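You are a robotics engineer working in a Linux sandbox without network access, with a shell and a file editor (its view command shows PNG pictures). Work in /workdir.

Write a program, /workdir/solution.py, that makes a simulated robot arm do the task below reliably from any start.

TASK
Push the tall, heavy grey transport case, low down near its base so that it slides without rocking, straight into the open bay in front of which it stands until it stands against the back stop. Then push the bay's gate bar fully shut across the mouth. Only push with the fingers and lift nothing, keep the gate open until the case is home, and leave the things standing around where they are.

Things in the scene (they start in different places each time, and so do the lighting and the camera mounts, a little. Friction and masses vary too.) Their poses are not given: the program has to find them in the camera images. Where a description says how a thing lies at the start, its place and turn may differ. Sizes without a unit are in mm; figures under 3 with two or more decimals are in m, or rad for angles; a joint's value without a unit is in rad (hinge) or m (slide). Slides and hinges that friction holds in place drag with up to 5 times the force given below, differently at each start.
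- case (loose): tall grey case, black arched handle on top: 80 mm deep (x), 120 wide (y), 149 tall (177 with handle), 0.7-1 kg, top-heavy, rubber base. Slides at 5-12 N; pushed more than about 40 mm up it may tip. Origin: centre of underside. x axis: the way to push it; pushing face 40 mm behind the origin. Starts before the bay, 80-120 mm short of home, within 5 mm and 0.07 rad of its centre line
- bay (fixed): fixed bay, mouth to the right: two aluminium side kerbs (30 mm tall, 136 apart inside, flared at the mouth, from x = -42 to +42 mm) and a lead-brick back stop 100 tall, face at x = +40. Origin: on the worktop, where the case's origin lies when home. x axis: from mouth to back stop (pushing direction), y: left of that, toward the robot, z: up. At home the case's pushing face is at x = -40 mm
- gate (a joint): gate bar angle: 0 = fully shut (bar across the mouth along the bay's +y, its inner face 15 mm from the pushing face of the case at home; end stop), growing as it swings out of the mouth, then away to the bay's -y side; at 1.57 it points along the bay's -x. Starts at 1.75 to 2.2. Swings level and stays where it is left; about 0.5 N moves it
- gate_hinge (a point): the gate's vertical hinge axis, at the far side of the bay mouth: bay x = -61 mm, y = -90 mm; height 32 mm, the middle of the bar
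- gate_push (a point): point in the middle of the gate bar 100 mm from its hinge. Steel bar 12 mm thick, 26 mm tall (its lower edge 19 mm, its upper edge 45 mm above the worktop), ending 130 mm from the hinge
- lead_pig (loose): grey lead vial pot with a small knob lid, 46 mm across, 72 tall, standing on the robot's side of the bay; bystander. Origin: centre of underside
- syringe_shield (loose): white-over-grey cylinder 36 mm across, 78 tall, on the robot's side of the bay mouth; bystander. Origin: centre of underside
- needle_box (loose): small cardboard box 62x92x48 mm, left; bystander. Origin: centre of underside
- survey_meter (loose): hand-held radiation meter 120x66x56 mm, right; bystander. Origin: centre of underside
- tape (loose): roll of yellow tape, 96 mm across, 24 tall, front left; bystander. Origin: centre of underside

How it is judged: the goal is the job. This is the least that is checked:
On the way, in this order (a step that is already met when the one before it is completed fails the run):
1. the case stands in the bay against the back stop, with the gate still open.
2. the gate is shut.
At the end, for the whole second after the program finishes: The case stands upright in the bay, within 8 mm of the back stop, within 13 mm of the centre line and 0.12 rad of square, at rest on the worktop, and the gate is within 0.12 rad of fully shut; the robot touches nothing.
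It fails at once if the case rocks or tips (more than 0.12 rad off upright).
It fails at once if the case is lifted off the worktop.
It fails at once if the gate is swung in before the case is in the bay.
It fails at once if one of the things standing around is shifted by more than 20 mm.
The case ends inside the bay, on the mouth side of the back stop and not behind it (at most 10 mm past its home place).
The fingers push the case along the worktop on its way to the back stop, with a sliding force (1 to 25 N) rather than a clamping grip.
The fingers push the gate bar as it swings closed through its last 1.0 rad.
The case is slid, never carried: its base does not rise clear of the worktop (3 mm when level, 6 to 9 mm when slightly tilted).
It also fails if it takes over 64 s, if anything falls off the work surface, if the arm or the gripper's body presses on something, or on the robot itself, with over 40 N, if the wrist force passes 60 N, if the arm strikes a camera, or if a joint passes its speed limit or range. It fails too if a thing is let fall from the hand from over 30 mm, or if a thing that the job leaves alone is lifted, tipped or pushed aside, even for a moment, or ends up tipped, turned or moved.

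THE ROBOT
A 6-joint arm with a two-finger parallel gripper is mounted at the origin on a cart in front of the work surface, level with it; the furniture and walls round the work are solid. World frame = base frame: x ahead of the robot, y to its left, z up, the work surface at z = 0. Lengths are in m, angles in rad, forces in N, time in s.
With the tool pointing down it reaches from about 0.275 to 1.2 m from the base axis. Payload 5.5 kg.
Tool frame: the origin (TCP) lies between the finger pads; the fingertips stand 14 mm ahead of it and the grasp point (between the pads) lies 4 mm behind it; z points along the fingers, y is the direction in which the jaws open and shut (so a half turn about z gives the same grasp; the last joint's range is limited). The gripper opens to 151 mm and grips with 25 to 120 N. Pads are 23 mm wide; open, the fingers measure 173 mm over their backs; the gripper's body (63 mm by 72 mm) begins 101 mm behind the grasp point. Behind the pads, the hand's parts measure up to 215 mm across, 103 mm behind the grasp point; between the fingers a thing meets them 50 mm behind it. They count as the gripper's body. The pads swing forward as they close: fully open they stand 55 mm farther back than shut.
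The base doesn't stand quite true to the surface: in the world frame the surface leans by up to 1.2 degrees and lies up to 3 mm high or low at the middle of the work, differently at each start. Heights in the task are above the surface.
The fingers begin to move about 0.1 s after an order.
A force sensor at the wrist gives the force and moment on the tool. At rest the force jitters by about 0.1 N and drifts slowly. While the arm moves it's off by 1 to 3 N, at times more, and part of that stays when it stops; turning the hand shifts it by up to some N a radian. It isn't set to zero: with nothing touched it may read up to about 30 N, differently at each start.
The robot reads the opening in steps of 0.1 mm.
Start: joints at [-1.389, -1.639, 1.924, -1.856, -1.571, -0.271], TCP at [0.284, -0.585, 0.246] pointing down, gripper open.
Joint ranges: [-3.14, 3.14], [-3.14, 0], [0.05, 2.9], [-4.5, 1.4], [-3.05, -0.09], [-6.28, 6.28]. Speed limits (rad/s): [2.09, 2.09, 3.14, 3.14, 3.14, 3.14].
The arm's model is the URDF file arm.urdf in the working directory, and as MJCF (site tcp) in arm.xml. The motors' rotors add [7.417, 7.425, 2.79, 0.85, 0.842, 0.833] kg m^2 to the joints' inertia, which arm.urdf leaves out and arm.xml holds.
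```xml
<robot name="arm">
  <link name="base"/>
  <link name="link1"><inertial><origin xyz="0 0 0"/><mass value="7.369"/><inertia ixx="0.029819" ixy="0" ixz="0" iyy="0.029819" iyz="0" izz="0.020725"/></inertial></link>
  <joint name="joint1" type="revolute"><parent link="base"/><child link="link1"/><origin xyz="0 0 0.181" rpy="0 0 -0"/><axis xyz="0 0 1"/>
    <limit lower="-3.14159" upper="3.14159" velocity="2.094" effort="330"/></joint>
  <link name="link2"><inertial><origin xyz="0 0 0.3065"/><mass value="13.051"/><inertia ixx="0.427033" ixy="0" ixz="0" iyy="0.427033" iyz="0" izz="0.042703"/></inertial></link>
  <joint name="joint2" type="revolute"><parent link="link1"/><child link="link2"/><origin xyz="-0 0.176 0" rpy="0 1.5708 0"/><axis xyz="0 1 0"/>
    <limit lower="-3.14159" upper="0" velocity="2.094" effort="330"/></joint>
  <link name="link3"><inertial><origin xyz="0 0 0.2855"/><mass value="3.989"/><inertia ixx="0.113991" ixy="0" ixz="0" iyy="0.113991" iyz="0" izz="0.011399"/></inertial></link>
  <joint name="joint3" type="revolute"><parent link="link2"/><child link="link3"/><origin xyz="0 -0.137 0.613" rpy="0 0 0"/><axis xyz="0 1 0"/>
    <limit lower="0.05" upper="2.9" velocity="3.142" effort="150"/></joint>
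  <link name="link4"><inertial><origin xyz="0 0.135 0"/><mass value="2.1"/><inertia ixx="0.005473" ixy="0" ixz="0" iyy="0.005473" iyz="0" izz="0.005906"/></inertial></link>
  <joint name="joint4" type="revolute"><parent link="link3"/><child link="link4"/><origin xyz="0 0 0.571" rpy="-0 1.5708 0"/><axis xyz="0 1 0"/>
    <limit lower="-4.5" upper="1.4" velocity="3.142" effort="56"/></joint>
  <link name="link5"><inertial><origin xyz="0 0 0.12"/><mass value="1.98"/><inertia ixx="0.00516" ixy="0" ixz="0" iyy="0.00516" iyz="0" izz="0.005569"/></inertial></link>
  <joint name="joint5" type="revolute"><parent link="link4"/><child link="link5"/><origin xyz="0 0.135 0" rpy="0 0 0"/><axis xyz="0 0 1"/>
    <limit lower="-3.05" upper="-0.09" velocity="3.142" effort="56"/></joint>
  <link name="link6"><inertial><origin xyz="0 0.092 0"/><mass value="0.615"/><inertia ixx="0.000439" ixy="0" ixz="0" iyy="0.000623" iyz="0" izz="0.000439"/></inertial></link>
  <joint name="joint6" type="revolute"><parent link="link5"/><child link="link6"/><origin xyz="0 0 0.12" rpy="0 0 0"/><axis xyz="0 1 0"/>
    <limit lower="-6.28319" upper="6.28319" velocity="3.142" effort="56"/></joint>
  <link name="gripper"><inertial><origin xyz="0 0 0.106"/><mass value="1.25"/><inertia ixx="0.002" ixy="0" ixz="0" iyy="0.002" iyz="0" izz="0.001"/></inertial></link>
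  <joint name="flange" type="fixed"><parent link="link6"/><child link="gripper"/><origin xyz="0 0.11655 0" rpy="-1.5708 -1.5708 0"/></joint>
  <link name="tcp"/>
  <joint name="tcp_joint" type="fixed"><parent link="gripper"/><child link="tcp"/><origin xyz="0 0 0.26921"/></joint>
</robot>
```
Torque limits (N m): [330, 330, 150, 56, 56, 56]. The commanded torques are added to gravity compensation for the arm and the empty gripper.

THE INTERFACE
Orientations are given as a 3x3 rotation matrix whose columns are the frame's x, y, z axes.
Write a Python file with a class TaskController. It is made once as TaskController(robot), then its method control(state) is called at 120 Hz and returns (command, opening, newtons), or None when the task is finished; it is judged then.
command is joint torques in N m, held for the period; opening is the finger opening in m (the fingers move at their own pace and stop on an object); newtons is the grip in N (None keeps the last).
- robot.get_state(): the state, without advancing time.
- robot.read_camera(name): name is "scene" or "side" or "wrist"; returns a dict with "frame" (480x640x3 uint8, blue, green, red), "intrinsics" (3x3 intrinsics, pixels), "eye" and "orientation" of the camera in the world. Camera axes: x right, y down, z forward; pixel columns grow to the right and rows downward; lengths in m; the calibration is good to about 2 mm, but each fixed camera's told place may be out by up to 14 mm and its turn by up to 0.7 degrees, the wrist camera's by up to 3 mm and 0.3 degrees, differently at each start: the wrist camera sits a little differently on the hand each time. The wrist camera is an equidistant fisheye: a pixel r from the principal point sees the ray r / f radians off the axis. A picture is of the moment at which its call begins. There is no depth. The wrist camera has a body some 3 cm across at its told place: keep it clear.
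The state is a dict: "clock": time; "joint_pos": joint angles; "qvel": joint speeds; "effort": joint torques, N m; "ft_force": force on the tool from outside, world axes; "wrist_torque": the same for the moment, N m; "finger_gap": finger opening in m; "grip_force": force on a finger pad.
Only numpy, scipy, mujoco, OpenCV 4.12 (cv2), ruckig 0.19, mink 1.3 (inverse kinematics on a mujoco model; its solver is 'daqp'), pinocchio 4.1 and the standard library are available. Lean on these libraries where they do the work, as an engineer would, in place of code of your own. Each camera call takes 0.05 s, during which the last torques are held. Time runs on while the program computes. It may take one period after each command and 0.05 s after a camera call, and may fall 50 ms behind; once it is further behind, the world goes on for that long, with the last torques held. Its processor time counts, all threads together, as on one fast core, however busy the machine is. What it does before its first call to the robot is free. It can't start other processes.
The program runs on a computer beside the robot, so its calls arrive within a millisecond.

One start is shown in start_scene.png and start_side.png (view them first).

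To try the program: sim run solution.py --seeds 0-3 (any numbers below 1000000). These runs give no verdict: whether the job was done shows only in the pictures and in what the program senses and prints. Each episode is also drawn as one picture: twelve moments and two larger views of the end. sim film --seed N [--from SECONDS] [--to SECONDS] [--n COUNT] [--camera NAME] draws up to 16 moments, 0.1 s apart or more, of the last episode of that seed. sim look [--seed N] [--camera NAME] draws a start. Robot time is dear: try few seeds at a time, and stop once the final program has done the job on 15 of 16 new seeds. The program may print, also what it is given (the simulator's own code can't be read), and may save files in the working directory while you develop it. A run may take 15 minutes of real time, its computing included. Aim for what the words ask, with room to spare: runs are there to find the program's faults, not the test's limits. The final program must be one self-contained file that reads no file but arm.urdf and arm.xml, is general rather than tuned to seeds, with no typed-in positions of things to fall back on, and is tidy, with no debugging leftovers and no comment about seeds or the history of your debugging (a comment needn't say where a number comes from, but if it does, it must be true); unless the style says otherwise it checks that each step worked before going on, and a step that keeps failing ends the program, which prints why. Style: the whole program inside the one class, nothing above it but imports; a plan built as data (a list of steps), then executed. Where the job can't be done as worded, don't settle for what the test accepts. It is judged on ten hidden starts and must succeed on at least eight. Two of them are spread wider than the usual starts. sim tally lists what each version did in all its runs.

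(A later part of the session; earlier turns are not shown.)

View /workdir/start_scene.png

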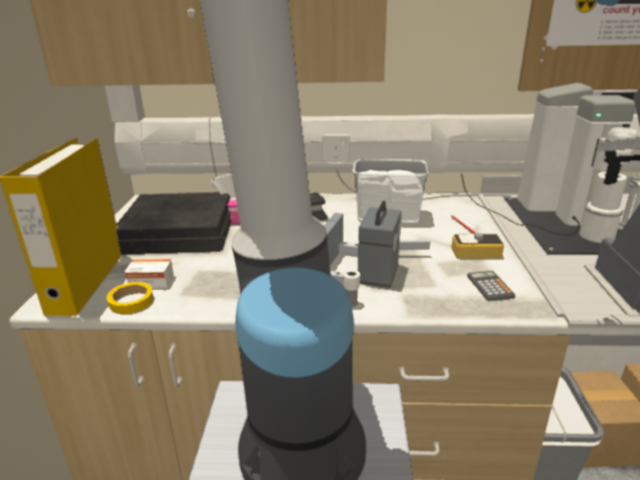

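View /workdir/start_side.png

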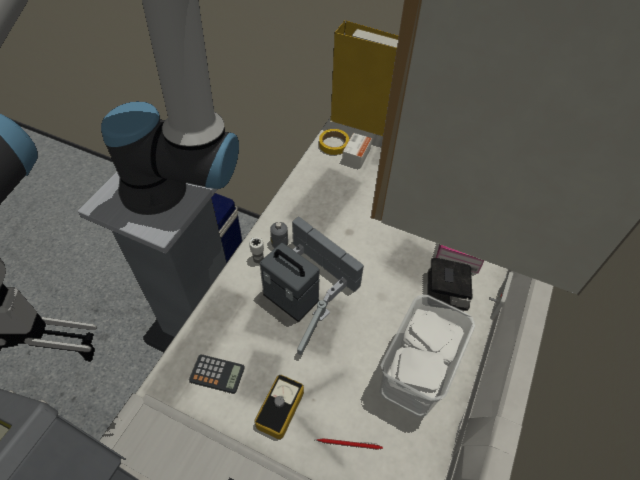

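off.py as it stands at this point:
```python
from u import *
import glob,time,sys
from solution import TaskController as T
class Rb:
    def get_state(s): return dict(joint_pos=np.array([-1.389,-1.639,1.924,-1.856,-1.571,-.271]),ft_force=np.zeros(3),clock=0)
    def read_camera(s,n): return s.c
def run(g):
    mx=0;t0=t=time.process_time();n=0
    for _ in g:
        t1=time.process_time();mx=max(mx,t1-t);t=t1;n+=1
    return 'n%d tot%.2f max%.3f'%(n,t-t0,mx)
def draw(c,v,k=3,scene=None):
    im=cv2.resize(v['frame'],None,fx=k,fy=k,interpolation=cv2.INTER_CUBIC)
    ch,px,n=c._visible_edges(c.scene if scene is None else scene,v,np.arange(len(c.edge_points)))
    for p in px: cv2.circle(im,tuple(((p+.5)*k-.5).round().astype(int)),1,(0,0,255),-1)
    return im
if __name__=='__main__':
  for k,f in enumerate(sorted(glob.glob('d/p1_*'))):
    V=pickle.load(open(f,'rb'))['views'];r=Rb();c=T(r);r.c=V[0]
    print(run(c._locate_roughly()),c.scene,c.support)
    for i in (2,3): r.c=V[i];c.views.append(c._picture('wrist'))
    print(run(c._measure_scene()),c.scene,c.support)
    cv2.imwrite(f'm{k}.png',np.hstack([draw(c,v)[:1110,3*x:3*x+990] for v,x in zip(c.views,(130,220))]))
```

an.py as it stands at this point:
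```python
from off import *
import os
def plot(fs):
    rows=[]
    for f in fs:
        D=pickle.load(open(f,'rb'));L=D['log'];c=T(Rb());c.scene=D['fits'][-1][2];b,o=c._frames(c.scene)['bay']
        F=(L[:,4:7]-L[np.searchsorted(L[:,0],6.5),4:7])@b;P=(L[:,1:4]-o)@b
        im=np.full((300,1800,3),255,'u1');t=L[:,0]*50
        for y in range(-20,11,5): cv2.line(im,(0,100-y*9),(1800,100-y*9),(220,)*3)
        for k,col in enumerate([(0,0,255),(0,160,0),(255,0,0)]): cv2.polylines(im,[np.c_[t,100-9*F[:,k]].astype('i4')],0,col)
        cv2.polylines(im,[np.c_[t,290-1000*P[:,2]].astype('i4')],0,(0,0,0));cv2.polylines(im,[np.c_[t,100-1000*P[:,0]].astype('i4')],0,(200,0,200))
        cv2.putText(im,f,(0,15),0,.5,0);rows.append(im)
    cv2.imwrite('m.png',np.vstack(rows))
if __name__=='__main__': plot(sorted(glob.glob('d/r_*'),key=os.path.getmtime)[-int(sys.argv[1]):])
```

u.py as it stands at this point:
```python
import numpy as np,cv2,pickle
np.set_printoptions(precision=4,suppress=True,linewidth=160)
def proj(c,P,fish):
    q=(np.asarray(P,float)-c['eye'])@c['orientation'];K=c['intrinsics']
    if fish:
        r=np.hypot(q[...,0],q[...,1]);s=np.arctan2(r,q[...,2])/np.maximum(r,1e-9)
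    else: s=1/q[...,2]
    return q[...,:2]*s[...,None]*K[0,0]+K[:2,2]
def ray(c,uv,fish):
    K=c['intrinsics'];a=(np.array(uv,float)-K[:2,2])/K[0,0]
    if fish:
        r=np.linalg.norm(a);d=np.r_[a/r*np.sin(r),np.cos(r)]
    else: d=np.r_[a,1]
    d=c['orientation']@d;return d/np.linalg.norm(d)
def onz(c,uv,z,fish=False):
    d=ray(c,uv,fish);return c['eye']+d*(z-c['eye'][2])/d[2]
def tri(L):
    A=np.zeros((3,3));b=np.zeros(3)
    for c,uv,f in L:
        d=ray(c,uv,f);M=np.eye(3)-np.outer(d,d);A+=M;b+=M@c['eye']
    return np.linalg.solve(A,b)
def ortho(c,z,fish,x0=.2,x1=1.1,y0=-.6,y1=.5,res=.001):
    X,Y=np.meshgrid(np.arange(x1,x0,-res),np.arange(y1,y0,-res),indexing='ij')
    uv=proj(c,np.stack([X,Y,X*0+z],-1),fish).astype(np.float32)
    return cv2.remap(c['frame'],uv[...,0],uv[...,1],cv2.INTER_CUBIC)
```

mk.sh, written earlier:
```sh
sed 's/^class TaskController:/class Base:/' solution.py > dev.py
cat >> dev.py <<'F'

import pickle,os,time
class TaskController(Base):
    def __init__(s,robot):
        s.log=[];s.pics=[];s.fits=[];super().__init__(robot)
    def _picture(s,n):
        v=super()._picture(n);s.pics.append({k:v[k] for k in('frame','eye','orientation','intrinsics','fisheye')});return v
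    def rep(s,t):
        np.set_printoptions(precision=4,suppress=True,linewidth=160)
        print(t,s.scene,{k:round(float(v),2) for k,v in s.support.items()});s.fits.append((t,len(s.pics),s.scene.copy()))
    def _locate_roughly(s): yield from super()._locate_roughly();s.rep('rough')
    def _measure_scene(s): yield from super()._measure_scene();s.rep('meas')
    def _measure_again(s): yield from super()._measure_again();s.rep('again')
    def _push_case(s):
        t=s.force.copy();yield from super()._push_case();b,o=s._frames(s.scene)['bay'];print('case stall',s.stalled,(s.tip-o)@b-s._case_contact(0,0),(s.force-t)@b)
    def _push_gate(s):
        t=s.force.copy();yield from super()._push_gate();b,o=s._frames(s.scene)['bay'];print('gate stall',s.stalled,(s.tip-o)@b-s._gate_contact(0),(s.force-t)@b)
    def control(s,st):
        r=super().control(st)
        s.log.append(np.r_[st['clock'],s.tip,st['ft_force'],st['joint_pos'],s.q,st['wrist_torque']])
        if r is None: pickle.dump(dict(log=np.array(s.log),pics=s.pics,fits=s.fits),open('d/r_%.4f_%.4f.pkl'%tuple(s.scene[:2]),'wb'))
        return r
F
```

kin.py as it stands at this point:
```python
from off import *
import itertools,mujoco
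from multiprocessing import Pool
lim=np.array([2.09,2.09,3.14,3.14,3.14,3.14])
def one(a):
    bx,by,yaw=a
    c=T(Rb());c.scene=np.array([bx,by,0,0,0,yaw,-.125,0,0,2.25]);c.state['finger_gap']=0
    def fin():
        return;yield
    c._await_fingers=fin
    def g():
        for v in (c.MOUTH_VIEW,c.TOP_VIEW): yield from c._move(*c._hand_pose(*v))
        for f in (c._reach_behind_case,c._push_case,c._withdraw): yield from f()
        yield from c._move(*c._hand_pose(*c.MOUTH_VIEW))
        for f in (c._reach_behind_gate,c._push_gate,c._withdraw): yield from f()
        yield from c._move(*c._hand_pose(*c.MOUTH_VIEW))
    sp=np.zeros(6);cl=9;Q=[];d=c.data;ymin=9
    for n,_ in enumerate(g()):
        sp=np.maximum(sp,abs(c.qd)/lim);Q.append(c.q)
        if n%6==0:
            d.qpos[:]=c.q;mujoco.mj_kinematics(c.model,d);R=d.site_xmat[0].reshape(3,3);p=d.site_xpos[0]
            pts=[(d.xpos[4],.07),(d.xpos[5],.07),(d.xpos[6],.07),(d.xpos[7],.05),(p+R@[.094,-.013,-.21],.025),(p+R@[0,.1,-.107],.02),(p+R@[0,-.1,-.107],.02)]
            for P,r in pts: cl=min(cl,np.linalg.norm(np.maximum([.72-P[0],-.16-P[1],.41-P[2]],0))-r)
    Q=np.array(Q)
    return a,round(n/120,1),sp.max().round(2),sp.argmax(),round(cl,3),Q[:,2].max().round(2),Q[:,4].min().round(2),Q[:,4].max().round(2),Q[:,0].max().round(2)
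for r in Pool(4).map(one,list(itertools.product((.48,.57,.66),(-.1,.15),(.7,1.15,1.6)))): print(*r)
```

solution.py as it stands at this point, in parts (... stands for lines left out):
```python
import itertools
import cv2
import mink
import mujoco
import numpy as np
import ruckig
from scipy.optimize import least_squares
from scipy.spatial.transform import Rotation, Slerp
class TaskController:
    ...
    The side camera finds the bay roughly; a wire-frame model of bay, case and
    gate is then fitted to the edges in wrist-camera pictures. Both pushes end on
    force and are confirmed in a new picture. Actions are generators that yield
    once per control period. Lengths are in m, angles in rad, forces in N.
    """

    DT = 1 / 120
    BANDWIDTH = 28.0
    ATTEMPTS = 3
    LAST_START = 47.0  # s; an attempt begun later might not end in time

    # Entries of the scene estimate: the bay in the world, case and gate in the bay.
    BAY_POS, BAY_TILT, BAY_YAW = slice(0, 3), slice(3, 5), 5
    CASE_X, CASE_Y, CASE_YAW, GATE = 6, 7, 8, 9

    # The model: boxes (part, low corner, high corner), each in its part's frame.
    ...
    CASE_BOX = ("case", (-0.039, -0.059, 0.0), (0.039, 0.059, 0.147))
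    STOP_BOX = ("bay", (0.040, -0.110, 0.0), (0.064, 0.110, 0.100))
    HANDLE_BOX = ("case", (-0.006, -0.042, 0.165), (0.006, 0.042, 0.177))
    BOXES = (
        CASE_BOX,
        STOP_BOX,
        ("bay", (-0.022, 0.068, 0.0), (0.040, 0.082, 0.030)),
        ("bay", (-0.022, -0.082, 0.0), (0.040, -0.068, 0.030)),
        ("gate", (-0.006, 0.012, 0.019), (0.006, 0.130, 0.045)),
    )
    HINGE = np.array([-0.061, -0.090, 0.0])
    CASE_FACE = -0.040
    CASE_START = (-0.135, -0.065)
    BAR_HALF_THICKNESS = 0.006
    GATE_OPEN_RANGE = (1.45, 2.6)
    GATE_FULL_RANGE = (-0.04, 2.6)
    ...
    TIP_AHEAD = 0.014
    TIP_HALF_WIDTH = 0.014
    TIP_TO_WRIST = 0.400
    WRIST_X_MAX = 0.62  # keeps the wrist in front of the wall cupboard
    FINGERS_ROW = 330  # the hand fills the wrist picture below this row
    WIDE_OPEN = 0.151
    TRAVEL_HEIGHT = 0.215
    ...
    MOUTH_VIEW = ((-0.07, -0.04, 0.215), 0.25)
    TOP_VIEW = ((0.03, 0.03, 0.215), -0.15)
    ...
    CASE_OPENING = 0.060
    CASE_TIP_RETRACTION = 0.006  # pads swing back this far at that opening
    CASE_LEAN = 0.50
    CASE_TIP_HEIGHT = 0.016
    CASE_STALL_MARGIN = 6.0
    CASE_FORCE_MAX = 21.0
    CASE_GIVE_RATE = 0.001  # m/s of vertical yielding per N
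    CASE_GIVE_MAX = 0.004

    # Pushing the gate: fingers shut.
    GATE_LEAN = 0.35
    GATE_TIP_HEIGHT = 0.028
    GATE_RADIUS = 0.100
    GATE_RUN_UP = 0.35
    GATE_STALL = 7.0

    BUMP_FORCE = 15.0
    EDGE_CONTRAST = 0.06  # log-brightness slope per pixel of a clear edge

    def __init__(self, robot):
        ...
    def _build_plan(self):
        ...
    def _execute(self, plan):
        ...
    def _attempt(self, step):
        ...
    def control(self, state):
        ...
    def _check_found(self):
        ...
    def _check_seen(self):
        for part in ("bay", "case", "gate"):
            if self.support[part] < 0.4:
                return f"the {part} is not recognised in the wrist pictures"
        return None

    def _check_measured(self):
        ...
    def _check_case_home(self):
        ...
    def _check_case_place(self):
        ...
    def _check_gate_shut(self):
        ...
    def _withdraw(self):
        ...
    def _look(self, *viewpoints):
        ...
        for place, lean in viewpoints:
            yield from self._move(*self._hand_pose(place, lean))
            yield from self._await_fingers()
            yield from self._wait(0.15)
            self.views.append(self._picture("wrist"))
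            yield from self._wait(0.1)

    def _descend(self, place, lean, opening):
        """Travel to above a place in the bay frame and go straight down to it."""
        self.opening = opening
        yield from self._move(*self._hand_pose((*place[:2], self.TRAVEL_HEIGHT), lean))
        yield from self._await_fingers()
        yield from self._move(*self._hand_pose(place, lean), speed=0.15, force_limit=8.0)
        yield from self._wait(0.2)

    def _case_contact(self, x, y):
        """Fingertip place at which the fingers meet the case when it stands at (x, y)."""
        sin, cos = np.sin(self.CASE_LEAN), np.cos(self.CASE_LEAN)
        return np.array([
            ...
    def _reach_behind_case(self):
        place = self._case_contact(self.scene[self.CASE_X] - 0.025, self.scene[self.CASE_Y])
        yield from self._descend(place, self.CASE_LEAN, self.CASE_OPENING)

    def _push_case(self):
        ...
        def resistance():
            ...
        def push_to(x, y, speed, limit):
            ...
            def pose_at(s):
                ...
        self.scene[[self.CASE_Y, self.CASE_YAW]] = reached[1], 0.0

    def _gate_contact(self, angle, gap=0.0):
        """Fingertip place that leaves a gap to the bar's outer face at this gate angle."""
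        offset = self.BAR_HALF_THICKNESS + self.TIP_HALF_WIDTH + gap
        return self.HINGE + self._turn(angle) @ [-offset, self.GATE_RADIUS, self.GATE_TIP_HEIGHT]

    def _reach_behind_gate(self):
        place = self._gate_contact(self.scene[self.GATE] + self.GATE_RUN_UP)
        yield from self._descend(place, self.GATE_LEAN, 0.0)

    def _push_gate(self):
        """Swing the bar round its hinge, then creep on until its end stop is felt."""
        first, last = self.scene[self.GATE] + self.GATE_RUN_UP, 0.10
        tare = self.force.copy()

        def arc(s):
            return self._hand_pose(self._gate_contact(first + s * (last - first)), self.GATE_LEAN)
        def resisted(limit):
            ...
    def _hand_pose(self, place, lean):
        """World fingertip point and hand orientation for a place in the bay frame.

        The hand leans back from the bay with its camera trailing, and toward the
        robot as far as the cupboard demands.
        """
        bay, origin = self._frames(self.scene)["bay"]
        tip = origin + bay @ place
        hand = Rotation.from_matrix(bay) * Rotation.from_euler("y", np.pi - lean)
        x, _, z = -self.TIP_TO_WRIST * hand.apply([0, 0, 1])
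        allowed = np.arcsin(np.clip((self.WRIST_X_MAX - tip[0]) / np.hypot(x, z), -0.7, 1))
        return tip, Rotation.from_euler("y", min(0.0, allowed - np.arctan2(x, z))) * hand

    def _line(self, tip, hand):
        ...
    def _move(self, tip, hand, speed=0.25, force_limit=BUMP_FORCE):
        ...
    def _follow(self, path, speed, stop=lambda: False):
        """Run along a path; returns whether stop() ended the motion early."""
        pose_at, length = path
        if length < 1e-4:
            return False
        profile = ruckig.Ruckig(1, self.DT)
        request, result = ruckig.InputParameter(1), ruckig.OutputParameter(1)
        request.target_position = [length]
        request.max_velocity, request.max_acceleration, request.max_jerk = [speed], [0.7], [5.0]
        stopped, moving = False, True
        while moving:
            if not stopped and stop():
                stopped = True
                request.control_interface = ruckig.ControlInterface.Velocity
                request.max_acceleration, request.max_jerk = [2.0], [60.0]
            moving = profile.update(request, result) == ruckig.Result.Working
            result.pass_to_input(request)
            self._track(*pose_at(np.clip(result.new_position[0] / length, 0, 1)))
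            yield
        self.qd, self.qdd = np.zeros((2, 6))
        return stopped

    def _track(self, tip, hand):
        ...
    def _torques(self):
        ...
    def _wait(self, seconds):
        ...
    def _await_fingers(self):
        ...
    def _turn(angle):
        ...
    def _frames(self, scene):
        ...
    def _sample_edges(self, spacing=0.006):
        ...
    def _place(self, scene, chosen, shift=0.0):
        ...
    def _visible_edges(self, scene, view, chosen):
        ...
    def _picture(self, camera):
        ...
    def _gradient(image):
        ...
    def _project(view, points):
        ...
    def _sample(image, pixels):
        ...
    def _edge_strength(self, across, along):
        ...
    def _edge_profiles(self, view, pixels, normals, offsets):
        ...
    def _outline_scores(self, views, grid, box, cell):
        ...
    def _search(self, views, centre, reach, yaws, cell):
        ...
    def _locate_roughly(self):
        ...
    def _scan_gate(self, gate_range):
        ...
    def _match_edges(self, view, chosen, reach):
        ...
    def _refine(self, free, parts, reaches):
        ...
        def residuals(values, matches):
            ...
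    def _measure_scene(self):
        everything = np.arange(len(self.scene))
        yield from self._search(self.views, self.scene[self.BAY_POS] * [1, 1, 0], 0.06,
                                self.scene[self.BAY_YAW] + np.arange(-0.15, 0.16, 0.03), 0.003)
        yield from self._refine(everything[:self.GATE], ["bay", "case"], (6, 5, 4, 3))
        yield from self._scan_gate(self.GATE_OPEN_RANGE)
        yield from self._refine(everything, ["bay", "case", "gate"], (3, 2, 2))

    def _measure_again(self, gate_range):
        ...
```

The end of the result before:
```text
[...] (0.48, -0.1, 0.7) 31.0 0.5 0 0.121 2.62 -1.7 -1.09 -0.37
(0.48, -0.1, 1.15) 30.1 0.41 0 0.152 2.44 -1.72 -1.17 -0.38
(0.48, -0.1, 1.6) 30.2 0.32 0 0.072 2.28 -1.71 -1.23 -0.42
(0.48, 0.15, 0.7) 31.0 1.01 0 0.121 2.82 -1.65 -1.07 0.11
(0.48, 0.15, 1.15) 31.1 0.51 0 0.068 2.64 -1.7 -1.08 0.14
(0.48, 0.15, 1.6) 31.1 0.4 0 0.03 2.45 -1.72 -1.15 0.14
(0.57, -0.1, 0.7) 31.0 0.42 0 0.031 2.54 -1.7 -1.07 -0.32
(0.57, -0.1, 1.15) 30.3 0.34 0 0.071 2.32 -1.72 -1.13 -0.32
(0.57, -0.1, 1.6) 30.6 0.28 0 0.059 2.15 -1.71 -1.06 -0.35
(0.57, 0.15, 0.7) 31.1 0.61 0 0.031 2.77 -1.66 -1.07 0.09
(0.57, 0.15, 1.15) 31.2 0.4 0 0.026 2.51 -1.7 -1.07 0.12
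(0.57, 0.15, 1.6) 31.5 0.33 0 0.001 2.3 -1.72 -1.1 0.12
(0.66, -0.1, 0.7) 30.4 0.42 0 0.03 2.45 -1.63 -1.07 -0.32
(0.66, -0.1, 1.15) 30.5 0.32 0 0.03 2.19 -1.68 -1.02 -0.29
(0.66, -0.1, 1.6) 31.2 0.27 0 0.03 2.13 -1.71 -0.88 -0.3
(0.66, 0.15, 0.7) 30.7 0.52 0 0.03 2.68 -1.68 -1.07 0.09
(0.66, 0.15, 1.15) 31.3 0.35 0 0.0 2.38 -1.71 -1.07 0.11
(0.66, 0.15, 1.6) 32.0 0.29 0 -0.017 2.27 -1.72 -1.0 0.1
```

```bash
cd /workdir; python - <<'E'
s=open('solution.py').read()
def rep(a,b,n=1):
    global s
    assert s.count(a)==n,(a,s.count(a)); s=s.replace(a,b)
rep('''        yield from self._refine(everything[:self.GATE], ["bay", "case"], (6, 5, 4, 3))
''','''        # The stop's two long top edges look alike, so also try it one thickness either way.
        found, fits = self.scene.copy(), []
        thickness = self.STOP_BOX[2][0] - self.STOP_BOX[1][0]
        for shift in (0.0, thickness, -thickness):
            self.scene = found.copy()
            self.scene[self.BAY_POS] += shift * self._turn(found[self.BAY_YAW])[:, 0]
            self.scene[self.CASE_X] -= shift
            yield from self._refine(everything[:self.GATE], ["bay", "case"], (6, 5, 4, 3))
            fits.append((self.support["bay"] + self.support["case"], self.scene))
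        _, self.scene = max(fits, key=lambda fit: fit[0])
''')
rep("self.support[part] < 0.4","self.support[part] < 0.55")
rep("    BANDWIDTH = 28.0\n","    BANDWIDTH = 28.0\n    JOINT_SPEEDS = 0.5 * np.array([2.09, 2.09, 3.14, 3.14, 3.14, 3.14])  # half the limits\n")
rep('''        request.max_velocity, request.max_acceleration, request.max_jerk = [speed], [0.7], [5.0]
''','''        request.max_acceleration, request.max_jerk = [0.7], [5.0]
''')
rep('''        while moving:
''','''        while moving:
            load = np.max(np.abs(self.qd) / self.JOINT_SPEEDS)
            bearable = request.current_velocity[0] / load if load > 0.5 else speed
            request.max_velocity = [np.clip(bearable, 0.2 * speed, speed)]
''')
open('solution.py','w').write(s)
s=open('kin.py').read()
s=s.replace("for P,r in pts: cl=min(cl,np.linalg.norm(np.maximum([.72-P[0],-.16-P[1],.41-P[2]],0))-r)","for k,(P,r) in enumerate(pts): cl=min(cl,(round(float(np.linalg.norm(np.maximum([.72-P[0],-.16-P[1],.41-P[2]],0))-r),3),k,round(n/120,1)))").replace("cl=9","cl=(9,)").replace("round(cl,3)","cl")
open('kin.py','w').write(s)
E
python off.py; python kin.py
```

```text
n126 tot1.32 max0.023 [ 0.5814 -0.0236  0.      0.      0.      0.9708 -0.104  -0.004   0.      0.    ] {'outline': np.float32(0.8013947)}
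n196 tot0.62 max0.017 [ 0.5665 -0.0293 -0.0005  0.0132 -0.0054  0.9885 -0.0968  0.0013 -0.0596  1.7989] {'outline': np.float32(0.74057597), 'bay': np.float64(0.9012987012987013), 'case': np.float64(0.9724137931034482), 'gate': np.float64(0.8840579710144928)}
n126 tot1.36 max0.020 [ 0.5482  0.004   0.      0.      0.      1.2208 -0.08   -0.004   0.      0.    ] {'outline': np.float32(0.8190729)}
n196 tot0.55 max0.017 [ 0.5392  0.0183  0.0018  0.0062  0.0205  1.2265 -0.0843 -0.0054  0.0068  1.965 ] {'outline': np.float32(0.5671951), 'bay': np.float64(0.8837209302325582), 'case': np.float64(0.9569230769230769), 'gate': np.float64(0.9861111111111112)}
(0.48, -0.1, 0.7) 31.0 0.5 0 (0.121, 2, 4.4) 2.62 -1.7 -1.09 -0.37
(0.48, -0.1, 1.15) 30.1 0.41 0 (0.152, 6, 3.0) 2.44 -1.72 -1.17 -0.38
(0.48, -0.1, 1.6) 30.2 0.32 0 (0.072, 6, 18.3) 2.28 -1.71 -1.23 -0.42
(0.48, 0.15, 0.7) 31.4 0.55 0 (0.121, 2, 4.5) 2.82 -1.65 -1.07 0.11
(0.48, 0.15, 1.15) 31.1 0.5 0 (0.068, 6, 19.6) 2.64 -1.7 -1.08 0.14
(0.48, 0.15, 1.6) 31.1 0.4 0 (0.03, 2, 19.6) 2.45 -1.72 -1.15 0.14
(0.57, -0.1, 0.7) 31.0 0.42 0 (0.031, 2, 4.4) 2.54 -1.7 -1.07 -0.32
(0.57, -0.1, 1.15) 30.3 0.34 0 (0.071, 2, 3.6) 2.32 -1.72 -1.13 -0.32
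(0.57, -0.1, 1.6) 30.6 0.28 0 (0.059, 6, 3.0) 2.15 -1.71 -1.06 -0.35
(0.57, 0.15, 0.7) 31.2 0.52 0 (0.031, 2, 4.5) 2.77 -1.66 -1.07 0.09
(0.57, 0.15, 1.15) 31.2 0.4 0 (0.026, 3, 19.7) 2.51 -1.7 -1.07 0.12
(0.57, 0.15, 1.6) 31.5 0.33 0 (0.001, 4, 19.9) 2.3 -1.72 -1.1 0.12
(0.66, -0.1, 0.7) 30.4 0.42 0 (0.03, 2, 4.2) 2.45 -1.63 -1.07 -0.32
(0.66, -0.1, 1.15) 30.5 0.32 0 (0.03, 2, 3.4) 2.19 -1.68 -1.02 -0.29
(0.66, -0.1, 1.6) 31.2 0.27 0 (0.03, 2, 3.9) 2.13 -1.71 -0.88 -0.3
(0.66, 0.15, 0.7) 30.7 0.51 0 (0.03, 2, 4.5) 2.68 -1.68 -1.07 0.09
(0.66, 0.15, 1.15) 31.3 0.35 0 (0.0, 3, 19.8) 2.38 -1.71 -1.07 0.11
(0.66, 0.15, 1.6) 32.0 0.29 0 (-0.017, 3, 20.4) 2.27 -1.72 -1.0 0.1
```

```bash
cd /workdir; python - <<'E'
s=open('solution.py').read()
def rep(a,b,n=1):
    global s
    assert s.count(a)==n,(a,s.count(a)); s=s.replace(a,b)
rep('''    def _descend(self, place, lean, opening):
        """Travel to above a place in the bay frame and go straight down to it."""
        self.opening = opening
        yield from self._move(*self._hand_pose((*place[:2], self.TRAVEL_HEIGHT), lean))
        yield from self._await_fingers()
        yield from self._move(*self._hand_pose(place, lean), speed=0.15, force_limit=8.0)
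''','''    def _descend(self, places, lean, opening):
        """Travel to above the first of some places in the bay frame, then go through them."""
        self.opening = opening
        yield from self._move(*self._hand_pose((*places[0][:2], self.TRAVEL_HEIGHT), lean))
        yield from self._await_fingers()
        for place in places:
            yield from self._move(*self._hand_pose(place, lean), speed=0.15, force_limit=8.0)
''')
rep("self._descend(place, self.CASE_LEAN","self._descend([place], self.CASE_LEAN")
rep('''    def _reach_behind_gate(self):
        place = self._gate_contact(self.scene[self.GATE] + self.GATE_RUN_UP)
        yield from self._descend(place, self.GATE_LEAN, 0.0)
''','''    def _reach_behind_gate(self):
        """Come down before the mouth and cross the bar low, well under the cupboard."""
        place = self._gate_contact(self.scene[self.GATE] + self.GATE_RUN_UP)
        route = [(place[0], 0.0, self.GATE_CROSSING), (*place[:2], self.GATE_CROSSING), place]
        yield from self._descend(route, self.GATE_LEAN, 0.0)
''')
rep("    GATE_RADIUS = 0.100\n","    GATE_CROSSING = 0.085\n    GATE_RADIUS = 0.100\n")
open('solution.py','w').write(s)
E
python kin.py; sh mk.sh; sim run dev.py --seeds 3-6; python an.py 4
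```

View /workdir/m.png

```text
(0.48, -0.1, 0.7) 32.6 0.5 0 (0.121, 2, 4.4) 2.62 -1.7 -1.09 -0.37
(0.48, -0.1, 1.15) 31.7 0.41 0 (0.152, 6, 3.0) 2.44 -1.72 -1.17 -0.38
(0.48, -0.1, 1.6) 31.8 0.32 0 (0.109, 6, 2.4) 2.28 -1.71 -1.23 -0.42
(0.48, 0.15, 0.7) 33.0 0.55 0 (0.121, 2, 4.5) 2.82 -1.65 -1.07 0.11
(0.48, 0.15, 1.15) 32.6 0.5 0 (0.095, 2, 22.0) 2.64 -1.7 -1.08 0.14
(0.48, 0.15, 1.6) 32.7 0.4 0 (0.03, 2, 22.1) 2.45 -1.72 -1.15 0.14
(0.57, -0.1, 0.7) 32.6 0.42 0 (0.031, 2, 4.4) 2.54 -1.7 -1.07 -0.32
(0.57, -0.1, 1.15) 31.9 0.34 0 (0.071, 2, 3.6) 2.32 -1.72 -1.13 -0.32
(0.57, -0.1, 1.6) 32.0 0.28 0 (0.059, 6, 3.0) 2.15 -1.71 -1.06 -0.35
(0.57, 0.15, 0.7) 32.8 0.52 0 (0.031, 2, 4.5) 2.77 -1.66 -1.07 0.09
(0.57, 0.15, 1.15) 32.7 0.4 0 (0.03, 2, 22.1) 2.51 -1.7 -1.07 0.12
(0.57, 0.15, 1.6) 32.9 0.33 0 (0.03, 2, 22.2) 2.3 -1.72 -1.1 0.12
(0.66, -0.1, 0.7) 32.0 0.42 0 (0.03, 2, 4.2) 2.45 -1.63 -1.07 -0.32
(0.66, -0.1, 1.15) 31.9 0.32 0 (0.03, 2, 3.4) 2.19 -1.68 -1.02 -0.29
(0.66, -0.1, 1.6) 33.1 0.27 0 (0.03, 2, 3.9) 2.13 -1.71 -0.88 -0.3
(0.66, 0.15, 0.7) 32.3 0.51 0 (0.03, 2, 4.5) 2.68 -1.68 -1.07 0.09
(0.66, 0.15, 1.15) 32.7 0.35 0 (0.03, 2, 3.5) 2.38 -1.71 -1.07 0.11
(0.66, 0.15, 1.6) 33.9 0.29 0 (0.019, 4, 3.5) 2.27 -1.72 -1.0 0.1
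seed 3: ran (36.34 s, 0.4 s of it while the program computed)
  peaks (forces smoothed over 0.04 s; joint_speed as a share of its limit): {'wrist_N': 11.4, 'joint_speed': 0.39}
  printed:
    rough [ 0.5712  0.0682  0.      0.      0.      1.0708 -0.1     0.008   0.      0.    ] {'outline': 0.79}
    1.5 s: done: find the bay
    meas [ 0.5544  0.0851 -0.0007  0.0117 -0.0258  1.0431 -0.0955 -0.0022  0.0379  1.8387] {'outline': 0.78, 'bay': 0.88, 'case': 0.93, 'gate': 0.92}
    8.1 s: done: measure bay, case and gate
    case stall True [ 0.0009 -0.     -0.0006] [-11.0877   1.5613   2.5613]
    again [ 0.5544  0.0851 -0.0007  0.0117 -0.0258  1.0431 -0.0015 -0.0017 -0.0015  1.8376] {'outline': 0.78, 'bay': 0.86, 'case': 0.97, 'gate': 0.85}
    20.7 s: done: push the case home
    gate stall True [ 0.0017 -0.0012  0.    ] [-7.3657 -0.54    1.8882]
    again [ 0.5544  0.0851 -0.0007  0.0117 -0.0258  1.0431 -0.0014 -0.0017 -0.0021  0.0153] {'outline': 0.78, 'bay': 0.85, 'case': 0.97, 'gate': 0.81}
    35.0 s: done: push the gate shut
    Finished: case 1.4 mm from the stop, gate at 0.015 rad
seed 4: ran (36.27 s, 0.25 s of it while the program computed)
  peaks (forces smoothed over 0.04 s; joint_speed as a share of its limit): {'wrist_N': 11.13, 'joint_speed': 0.35}
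  printed:
    rough [ 0.5885  0.0151  0.      0.      0.      0.9708 -0.096  -0.004   0.      0.    ] {'outline': 0.82}
    1.4 s: done: find the bay
    meas [ 0.5964  0.0205  0.0007 -0.0022  0.0025  0.9872 -0.0964 -0.0022 -0.0442  1.9105] {'outline': 0.86, 'bay': 0.87, 'case': 0.95, 'gate': 0.95}
    7.8 s: done: measure bay, case and gate
    case stall True [ 0.0015 -0.     -0.0004] [-10.9893   1.5715   2.3896]
    again [ 0.5964  0.0205  0.0007 -0.0022  0.0025  0.9872 -0.0008  0.0017 -0.0067  1.9118] {'outline': 0.86, 'bay': 0.85, 'case': 0.99, 'gate': 0.92}
    20.4 s: done: push the case home
    gate stall True [ 0.0024 -0.0011  0.    ] [-7.1079  0.4849  2.884 ]
    again [ 0.5964  0.0205  0.0007 -0.0022  0.0025  0.9872 -0.0008  0.0017 -0.0102  0.0117] {'outline': 0.86, 'bay': 0.85, 'case': 0.99, 'gate': 0.73}
    35.0 s: done: push the gate shut
    Finished: case 0.8 mm from the stop, gate at 0.012 rad
seed 5: ran (37.63 s, 0.05 s of it while the program computed)
  peaks (forces smoothed over 0.04 s; joint_speed as a share of its limit): {'wrist_N': 10.5, 'joint_speed': 0.35}
  printed:
    rough [ 0.5813  0.0034  0.      0.      0.      1.0708 -0.124  -0.008   0.      0.    ] {'outline': 0.84}
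    1.1 s: done: find the bay
    meas [ 0.5858  0.0038 -0.0019  0.0218 -0.0009  1.0755 -0.1187 -0.0019 -0.0723  2.1433] {'outline': 0.82, 'bay': 0.9, 'case': 1.0, 'gate': 0.92}
    7.5 s: done: measure bay, case and gate
    case stall True [ 0.0034 -0.     -0.0004] [-10.7136   0.3329   1.5607]
    again [ 0.5858  0.0038 -0.0019  0.0218 -0.0009  1.0755 -0.001   0.0018 -0.0057  2.1449] {'outline': 0.82, 'bay': 0.87, 'case': 0.99, 'gate': 0.91}
    21.0 s: done: push the case home
    gate stall True [ 0.0041 -0.0009 -0.    ] [-7.1275 -0.7744  0.7702]
    again [ 0.5858  0.0038 -0.0019  0.0218 -0.0009  1.0755 -0.0012  0.0017 -0.0086  0.0096] {'outline': 0.82, 'bay': 0.87, 'case': 0.98, 'gate': 0.77}
    36.3 s: done: push the gate shut
    Finished: case 1.2 mm from the stop, gate at 0.010 rad
seed 6: ran (36.32 s, 0.05 s of it while the program computed)
  peaks (forces smoothed over 0.04 s; joint_speed as a share of its limit): {'wrist_N': 11.82, 'joint_speed': 0.38}
  printed:
    rough [ 0.5638  0.0952  0.      0.      0.      1.1208 -0.1    -0.004   0.      0.    ] {'outline': 0.8}
    1.1 s: done: find the bay
    meas [ 0.5543  0.0826  0.0042  0.01    0.0111  1.1553 -0.0997  0.0046  0.0509  1.956 ] {'outline': 0.87, 'bay': 0.9, 'case': 0.92, 'gate': 0.94}
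    7.8 s: done: measure bay, case and gate
    case stall True [ 0.0008  0.     -0.0005] [-11.5147   1.5028   2.0086]
    again [ 0.5543  0.0826  0.0042  0.01    0.0111  1.1553 -0.0013 -0.0026  0.0027  1.9522] {'outline': 0.87, 'bay': 0.89, 'case': 0.95, 'gate': 0.95}
    20.5 s: done: push the case home
    gate stall True [ 0.0015 -0.0012  0.    ] [-7.3313 -0.6872  1.3397]
    again [ 0.5543  0.0826  0.0042  0.01    0.0111  1.1553 -0.0014 -0.0024 -0.0066  0.0176] {'outline': 0.87, 'bay': 0.89, 'case': 0.95, 'gate': 0.86}
    35.0 s: done: push the gate shut
    Finished: case 1.4 mm from the stop, gate at 0.018 rad
seed 3 drawn, picture: /workdir/pics/film_11_3.png
seed 4 drawn, picture: /workdir/pics/film_11_4.png
seed 5 drawn, picture: /workdir/pics/film_11_5.png
seed 6 drawn, picture: /workdir/pics/film_11_6.png
4 run
```

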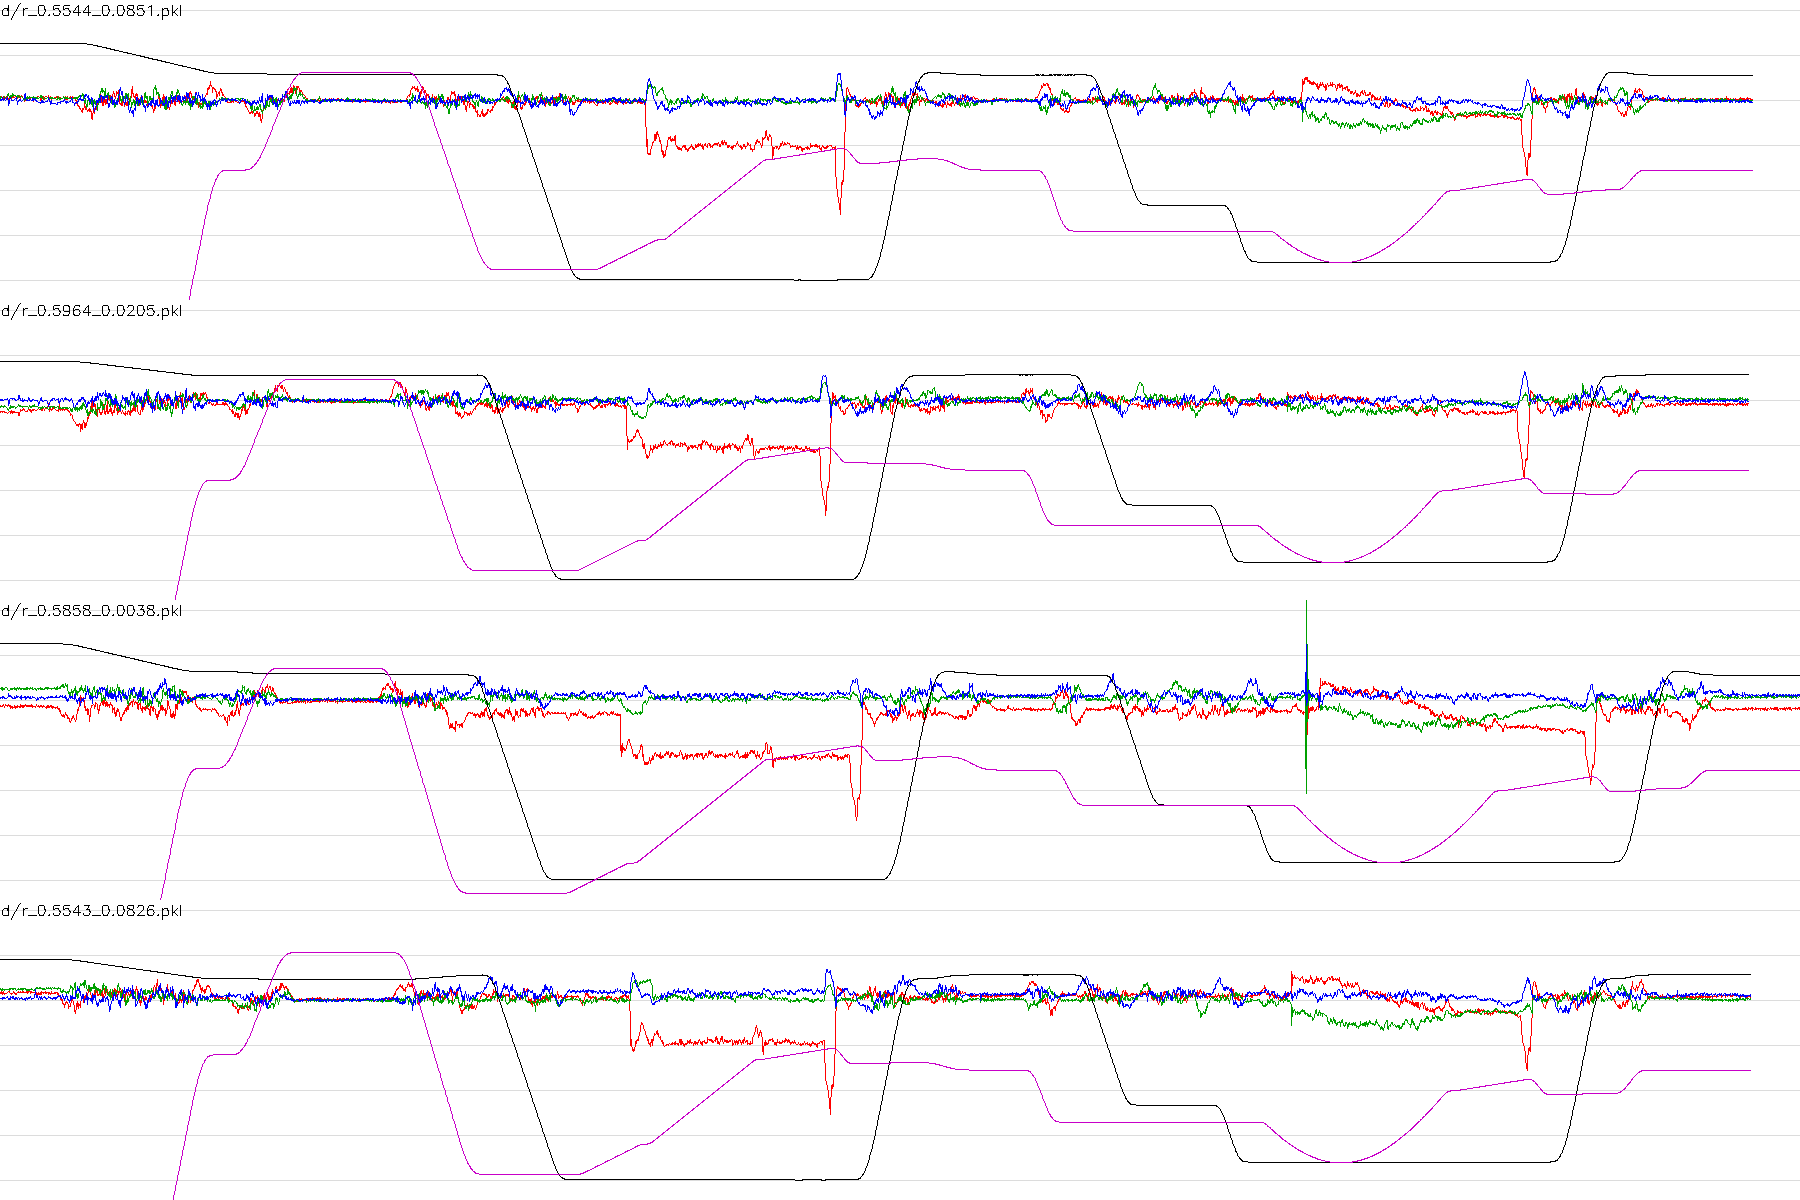

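```bash
cd /workdir; python -c "
from u import *
import glob
L=pickle.load(open('d/r_0.5858_0.0038.pkl','rb'))['log']
i=np.searchsorted(L[:,0],26.05);print(np.c_[L[i:i+22,:7],1000*(L[i:i+22,13:19]-L[i:i+22,7:13])]);print(L[i:i+22,13:19]-L[i-1:i+21,13:19])
for f in glob.glob('d/r_*'):
  L=pickle.load(open(f,'rb'))['log'];dt=np.diff(L[:,0]);k=dt>.01;print(f,np.c_[L[:-1,0][k],dt[k]].round(3).tolist())
"; sim film --seed 5 --from 25.6 --to 31.6 --n 12 --camera wrist
```

```text
[[ 26.05     0.6881  -0.1809   0.0221   1.9714  -9.4067  -0.8575   0.0503   0.0016   0.0558  -0.1098   0.0624   0.0239]
 [ 26.0583   0.6877  -0.1811   0.0221   2.0234  -9.4021  -0.9086   0.0533   0.0027   0.0595  -0.1053   0.063    0.0253]
 [ 26.0667   0.6872  -0.1814   0.0221   1.8857  -9.4677  -0.8004   0.0562   0.0103   0.0563  -0.0998   0.0616   0.0198]
 [ 26.075    0.6868  -0.1817   0.0221   1.9483  -9.1713  -0.9824   0.0557   0.0147   0.0504  -0.0986   0.0587   0.0173]
 [ 26.0833   0.6864  -0.1819   0.0221   1.809   -9.114   -1.1248   0.046    0.0172   0.0488  -0.0889   0.0522   0.0183]
 [ 26.0917   0.6859  -0.1822   0.0221   1.8637  -9.1729  -1.026    0.0421   0.0183   0.0426  -0.0837   0.0467   0.0174]
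 [ 26.1      0.6855  -0.1824   0.0221   2.0864  -9.1922  -1.0511  -0.0139  -0.0298   0.146   -0.2294   0.1324  -0.0469]
 [ 26.1083   0.685   -0.1827   0.0221   2.8055  -9.0865  -1.3536  -0.4262  -0.4098   0.9838  -1.3122   0.8025  -0.5341]
 [ 26.1167   0.6846  -0.1829   0.0221   8.2816  -8.7124  -1.8438  -0.5914  -0.5953   1.4001  -1.517    0.9173  -0.6229]
 [ 26.125    0.6841  -0.1831   0.0221  13.9935  -9.907    4.2541  -0.3135  -0.3023   0.8655  -0.8944   0.5553  -0.4139]
 [ 26.1333   0.6837  -0.1834   0.0221 -10.2604  -9.5466  -2.5055  -0.1475  -0.0635   0.3648  -0.7097   0.4605  -0.2613]
 [ 26.1417   0.6832  -0.1836   0.0221   1.7002  -7.7769  -1.8608  -0.1195  -0.0992   0.2506  -0.4372   0.2392  -0.1451]
 [ 26.15     0.6828  -0.1839   0.0221   5.1979  -9.2594  -1.4737  -0.0351  -0.0647   0.1293  -0.229    0.1237  -0.0608]
 [ 26.1583   0.6823  -0.1841   0.0221  -0.8792  -9.3631  -1.3102   0.0293   0.0449  -0.0352  -0.137    0.0825   0.0035]
 [ 26.1667   0.6819  -0.1843   0.0221   0.7115  -8.7087  -0.7805   0.0416   0.0645  -0.0934  -0.0374   0.0107   0.0446]
 [ 26.175    0.6814  -0.1845   0.0221   3.2665  -8.9971  -0.8712   0.0529   0.0601  -0.108    0.0365  -0.0318   0.073 ]
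 [ 26.1833   0.6809  -0.1848   0.022    2.1889  -9.2943  -1.1125   0.0707   0.0862  -0.1419   0.0683  -0.047    0.0899]
 [ 26.1917   0.6805  -0.185    0.022    1.6069  -9.0933  -0.8277   0.0701   0.0989  -0.1609   0.0905  -0.0543   0.1003]
 [ 26.2      0.68    -0.1852   0.022    2.2731  -8.8095  -1.0537   0.0691   0.0952  -0.1478   0.1069  -0.0568   0.1051]
 [ 26.2083   0.6796  -0.1854   0.022    2.1698  -9.1361  -0.9813   0.072    0.0867  -0.1367   0.1099  -0.0564   0.1085]
 [ 26.2167   0.6791  -0.1857   0.022    2.0937  -8.9525  -1.2407   0.0725   0.0788  -0.1247   0.1054  -0.0513   0.1109]
 [ 26.225    0.6786  -0.1859   0.022    2.3863  -9.1867  -1.2702   0.07     0.0673  -0.1131   0.1013  -0.0485   0.1044]]
[[-0.0003 -0.0001 -0.0004  0.0014 -0.0008 -0.0002]
 [-0.0003 -0.0001 -0.0004  0.0014 -0.0008 -0.0002]
 [-0.0003 -0.0001 -0.0004  0.0014 -0.0008 -0.0002]
 [-0.0003 -0.0001 -0.0004  0.0014 -0.0008 -0.0002]
 [-0.0003 -0.0001 -0.0004  0.0014 -0.0008 -0.0002]
 [-0.0003 -0.0001 -0.0004  0.0014 -0.0008 -0.0002]
 [-0.0003 -0.0001 -0.0003  0.0012 -0.0007 -0.0003]
 [-0.0007 -0.0004  0.0005  0.0002 -0.0001 -0.0008]
 [-0.0007 -0.0005  0.0005  0.0002 -0.0001 -0.0008]
 [-0.0007 -0.0005  0.0005  0.0002 -0.0001 -0.0008]
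 [-0.0007 -0.0005  0.0005  0.0002 -0.0001 -0.0008]
 [-0.0007 -0.0005  0.0005  0.0002 -0.0001 -0.0008]
 [-0.0007 -0.0005  0.0005  0.0002 -0.0001 -0.0008]
 [-0.0007 -0.0005  0.0005  0.0002 -0.0001 -0.0008]
 [-0.0007 -0.0005  0.0005  0.0002 -0.0001 -0.0008]
 [-0.0007 -0.0005  0.0005  0.0002 -0.0001 -0.0008]
 [-0.0007 -0.0005  0.0005  0.0002 -0.0001 -0.0008]
 [-0.0007 -0.0005  0.0005  0.0002 -0.0001 -0.0007]
 [-0.0007 -0.0005  0.0006  0.0002 -0.0001 -0.0007]
 [-0.0007 -0.0005  0.0006  0.0002 -0.0001 -0.0007]
 [-0.0007 -0.0005  0.0006  0.0002 -0.0001 -0.0007]
 [-0.0007 -0.0005  0.0006  0.0002 -0.0001 -0.0007]]
d/r_0.5543_0.0826.pkl [[0.1, 0.058], [0.633, 0.058], [4.458, 0.058], [6.058, 0.058], [19.542, 0.058], [33.475, 0.058]]
d/r_0.5964_0.0205.pkl [[0.1, 0.058], [0.308, 0.058], [0.5, 0.058], [0.7, 0.058], [0.9, 0.058], [1.108, 0.058], [4.392, 0.058], [5.992, 0.058], [19.458, 0.058], [33.425, 0.058]]
d/r_0.5406_0.0177.pkl [[0.1, 0.058], [3.75, 0.058], [5.042, 0.058], [17.05, 0.058], [29.3, 0.058]]
d/r_0.5544_0.0851.pkl [[0.1, 0.058], [0.275, 0.058], [0.425, 0.058], [0.592, 0.058], [0.75, 0.058], [0.9, 0.058], [1.058, 0.058], [1.208, 0.058], [1.358, 0.058], [4.717, 0.058], [6.317, 0.058], [19.767, 0.058], [33.5, 0.058]]
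d/r_0.5962_0.0206.pkl [[0.1, 0.058], [3.825, 0.058], [5.117, 0.058]]
d/r_0.5858_0.0038.pkl [[0.1, 0.058], [0.658, 0.058], [4.158, 0.058], [5.758, 0.058], [20.092, 0.058], [34.783, 0.058]]
d/r_0.5685_-0.0281.pkl [[0.1, 0.058], [3.683, 0.058], [4.975, 0.058], [17.233, 0.058], [29.05, 0.058]]
picture: /workdir/pics/part_1_5.png
```

```bash
cd /workdir; python - <<'E'
s=open('solution.py').read()
a='''        return tip, Rotation.from_euler("y", min(0.0, allowed - np.arctan2(x, z))) * hand
'''
assert a in s
s=s.replace(a,'''        excess = 0.03 * np.logaddexp(0, (np.arctan2(x, z) - allowed) / 0.03)  # smooth max(0, .)
        return tip, Rotation.from_euler("y", -excess) * hand
''')
open('solution.py','w').write(s)
E
cat > stress.py <<'E'
from off import *
from multiprocessing import Pool
from scipy.spatial.transform import Rotation as Ro
cv2.setNumThreads(1)
def one(a):
    f,k=a;D=pickle.load(open(f,'rb'));P=D['pics'];rg=np.random.default_rng(k)
    if len(P)<5: return ''
    g=rg.uniform(.4,1.5);bl=rg.uniform(.1,1.1)
    def deg(v,e=0):
        v=dict(v);v['frame']=np.clip(cv2.GaussianBlur(v['frame'].astype('f4'),(0,0),bl)*g+rg.normal(0,2.5,(480,640,3)),0,255).astype('u1');v['eye']=v['eye']+rg.uniform(-e,e,3);return v
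    r=Rb();c=T(r);r.c=deg(P[0],.012);run(c._locate_roughly());o=c.support['outline']
    for i in(1,2): r.c=deg(P[i]);c.views.append(c._picture('wrist'))
    run(c._measure_scene());e=c.scene-D['fits'][1][2];ch=[c._check_measured()];c.stalled=True
    c.scene[6:9]=rg.uniform(-.005,0),0,0;r.c=deg(P[3]);c.views=[c._picture('wrist')];run(c._measure_again(c.GATE_OPEN_RANGE));ch.append(c._check_case_home())
    r.c=deg(P[4]);c.views=[c._picture('wrist')];run(c._measure_again(c.GATE_FULL_RANGE));ch.append(c._check_gate_shut())
    return f'{f} g{g:.2f} b{bl:.1f} o{o:.2f} pos{1000*abs(e[[0,1,2,6,7]]).max():.1f} ang{abs(e[[5,8,9]]).max():.3f} gate{c.scene[9]:.3f} s{c.support["gate"]:.2f} {ch}'
for r in Pool(4).map(one,[(f,i*10+k) for i,f in enumerate(glob.glob('d/r_*')) for k in range(5)]):
    if r: print(r)
E
python stress.py
```

View /workdir/pics/part_1_5.png

```text
d/r_0.5543_0.0826.pkl g1.10 b0.4 o0.81 pos0.1 ang0.002 gate0.017 s0.84 [None, None, None]
d/r_0.5543_0.0826.pkl g0.96 b1.1 o0.75 pos0.3 ang0.004 gate0.019 s0.79 [None, None, None]
d/r_0.5543_0.0826.pkl g0.69 b0.4 o0.80 pos0.1 ang0.000 gate0.017 s0.86 [None, None, None]
d/r_0.5543_0.0826.pkl g0.49 b0.3 o0.78 pos0.0 ang0.001 gate0.017 s0.87 [None, None, None]
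d/r_0.5543_0.0826.pkl g1.44 b0.6 o0.79 pos0.4 ang0.001 gate0.017 s0.84 [None, None, None]
d/r_0.5964_0.0205.pkl g1.45 b0.3 o0.83 pos0.1 ang0.001 gate0.011 s0.73 [None, None, None]
d/r_0.5964_0.0205.pkl g0.54 b0.6 o0.82 pos0.1 ang0.001 gate0.008 s0.77 [None, None, None]
d/r_0.5964_0.0205.pkl g0.68 b1.0 o0.80 pos0.3 ang0.001 gate0.012 s0.70 [None, None, None]
d/r_0.5964_0.0205.pkl g1.35 b1.0 o0.81 pos0.3 ang0.001 gate0.009 s0.70 [None, None, None]
d/r_0.5964_0.0205.pkl g1.31 b0.5 o0.83 pos0.1 ang0.000 gate0.010 s0.73 [None, None, None]
d/r_0.5406_0.0177.pkl g0.71 b0.6 o0.79 pos0.0 ang0.001 gate0.015 s0.73 [None, None, None]
d/r_0.5406_0.0177.pkl g1.26 b0.7 o0.80 pos0.1 ang0.001 gate0.016 s0.73 [None, None, None]
d/r_0.5406_0.0177.pkl g0.80 b0.3 o0.79 pos0.1 ang0.001 gate0.015 s0.76 [None, None, None]
d/r_0.5406_0.0177.pkl g1.16 b0.7 o0.80 pos0.1 ang0.001 gate0.009 s0.76 [None, None, None]
d/r_0.5406_0.0177.pkl g0.76 b0.5 o0.80 pos0.1 ang0.000 gate0.013 s0.74 [None, None, None]
d/r_0.5544_0.0851.pkl g0.66 b0.5 o0.77 pos0.2 ang0.001 gate0.016 s0.80 [None, None, None]
d/r_0.5544_0.0851.pkl g1.39 b0.2 o0.78 pos0.4 ang0.004 gate0.015 s0.80 [None, None, None]
d/r_0.5544_0.0851.pkl g0.58 b0.7 o0.78 pos0.3 ang0.002 gate0.016 s0.80 [None, None, None]
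d/r_0.5544_0.0851.pkl g0.89 b0.7 o0.77 pos0.3 ang0.004 gate0.016 s0.80 [None, None, None]
d/r_0.5544_0.0851.pkl g0.40 b1.0 o0.75 pos0.3 ang0.004 gate0.017 s0.81 [None, None, None]
d/r_0.5858_0.0038.pkl g1.27 b0.9 o0.83 pos0.4 ang0.002 gate0.011 s0.66 [None, None, None]
d/r_0.5858_0.0038.pkl g1.44 b0.4 o0.83 pos0.3 ang0.001 gate0.010 s0.74 [None, None, None]
d/r_0.5858_0.0038.pkl g1.08 b0.7 o0.83 pos0.1 ang0.001 gate0.008 s0.76 [None, None, None]
d/r_0.5858_0.0038.pkl g0.41 b0.8 o0.82 pos0.1 ang0.002 gate0.005 s0.83 [None, None, None]
d/r_0.5858_0.0038.pkl g0.64 b0.6 o0.84 pos0.1 ang0.001 gate0.009 s0.77 [None, None, None]
d/r_0.5685_-0.0281.pkl g0.76 b0.1 o0.81 pos0.1 ang0.000 gate0.015 s0.81 [None, None, None]
d/r_0.5685_-0.0281.pkl g0.81 b0.9 o0.79 pos0.3 ang0.003 gate0.017 s0.80 [None, None, None]
d/r_0.5685_-0.0281.pkl g1.07 b0.8 o0.78 pos0.3 ang0.001 gate0.018 s0.81 [None, None, None]
d/r_0.5685_-0.0281.pkl g1.02 b1.1 o0.79 pos0.3 ang0.002 gate0.016 s0.80 [None, None, None]
d/r_0.5685_-0.0281.pkl g1.44 b0.6 o0.80 pos0.2 ang0.000 gate0.016 s0.80 [None, None, None]
```

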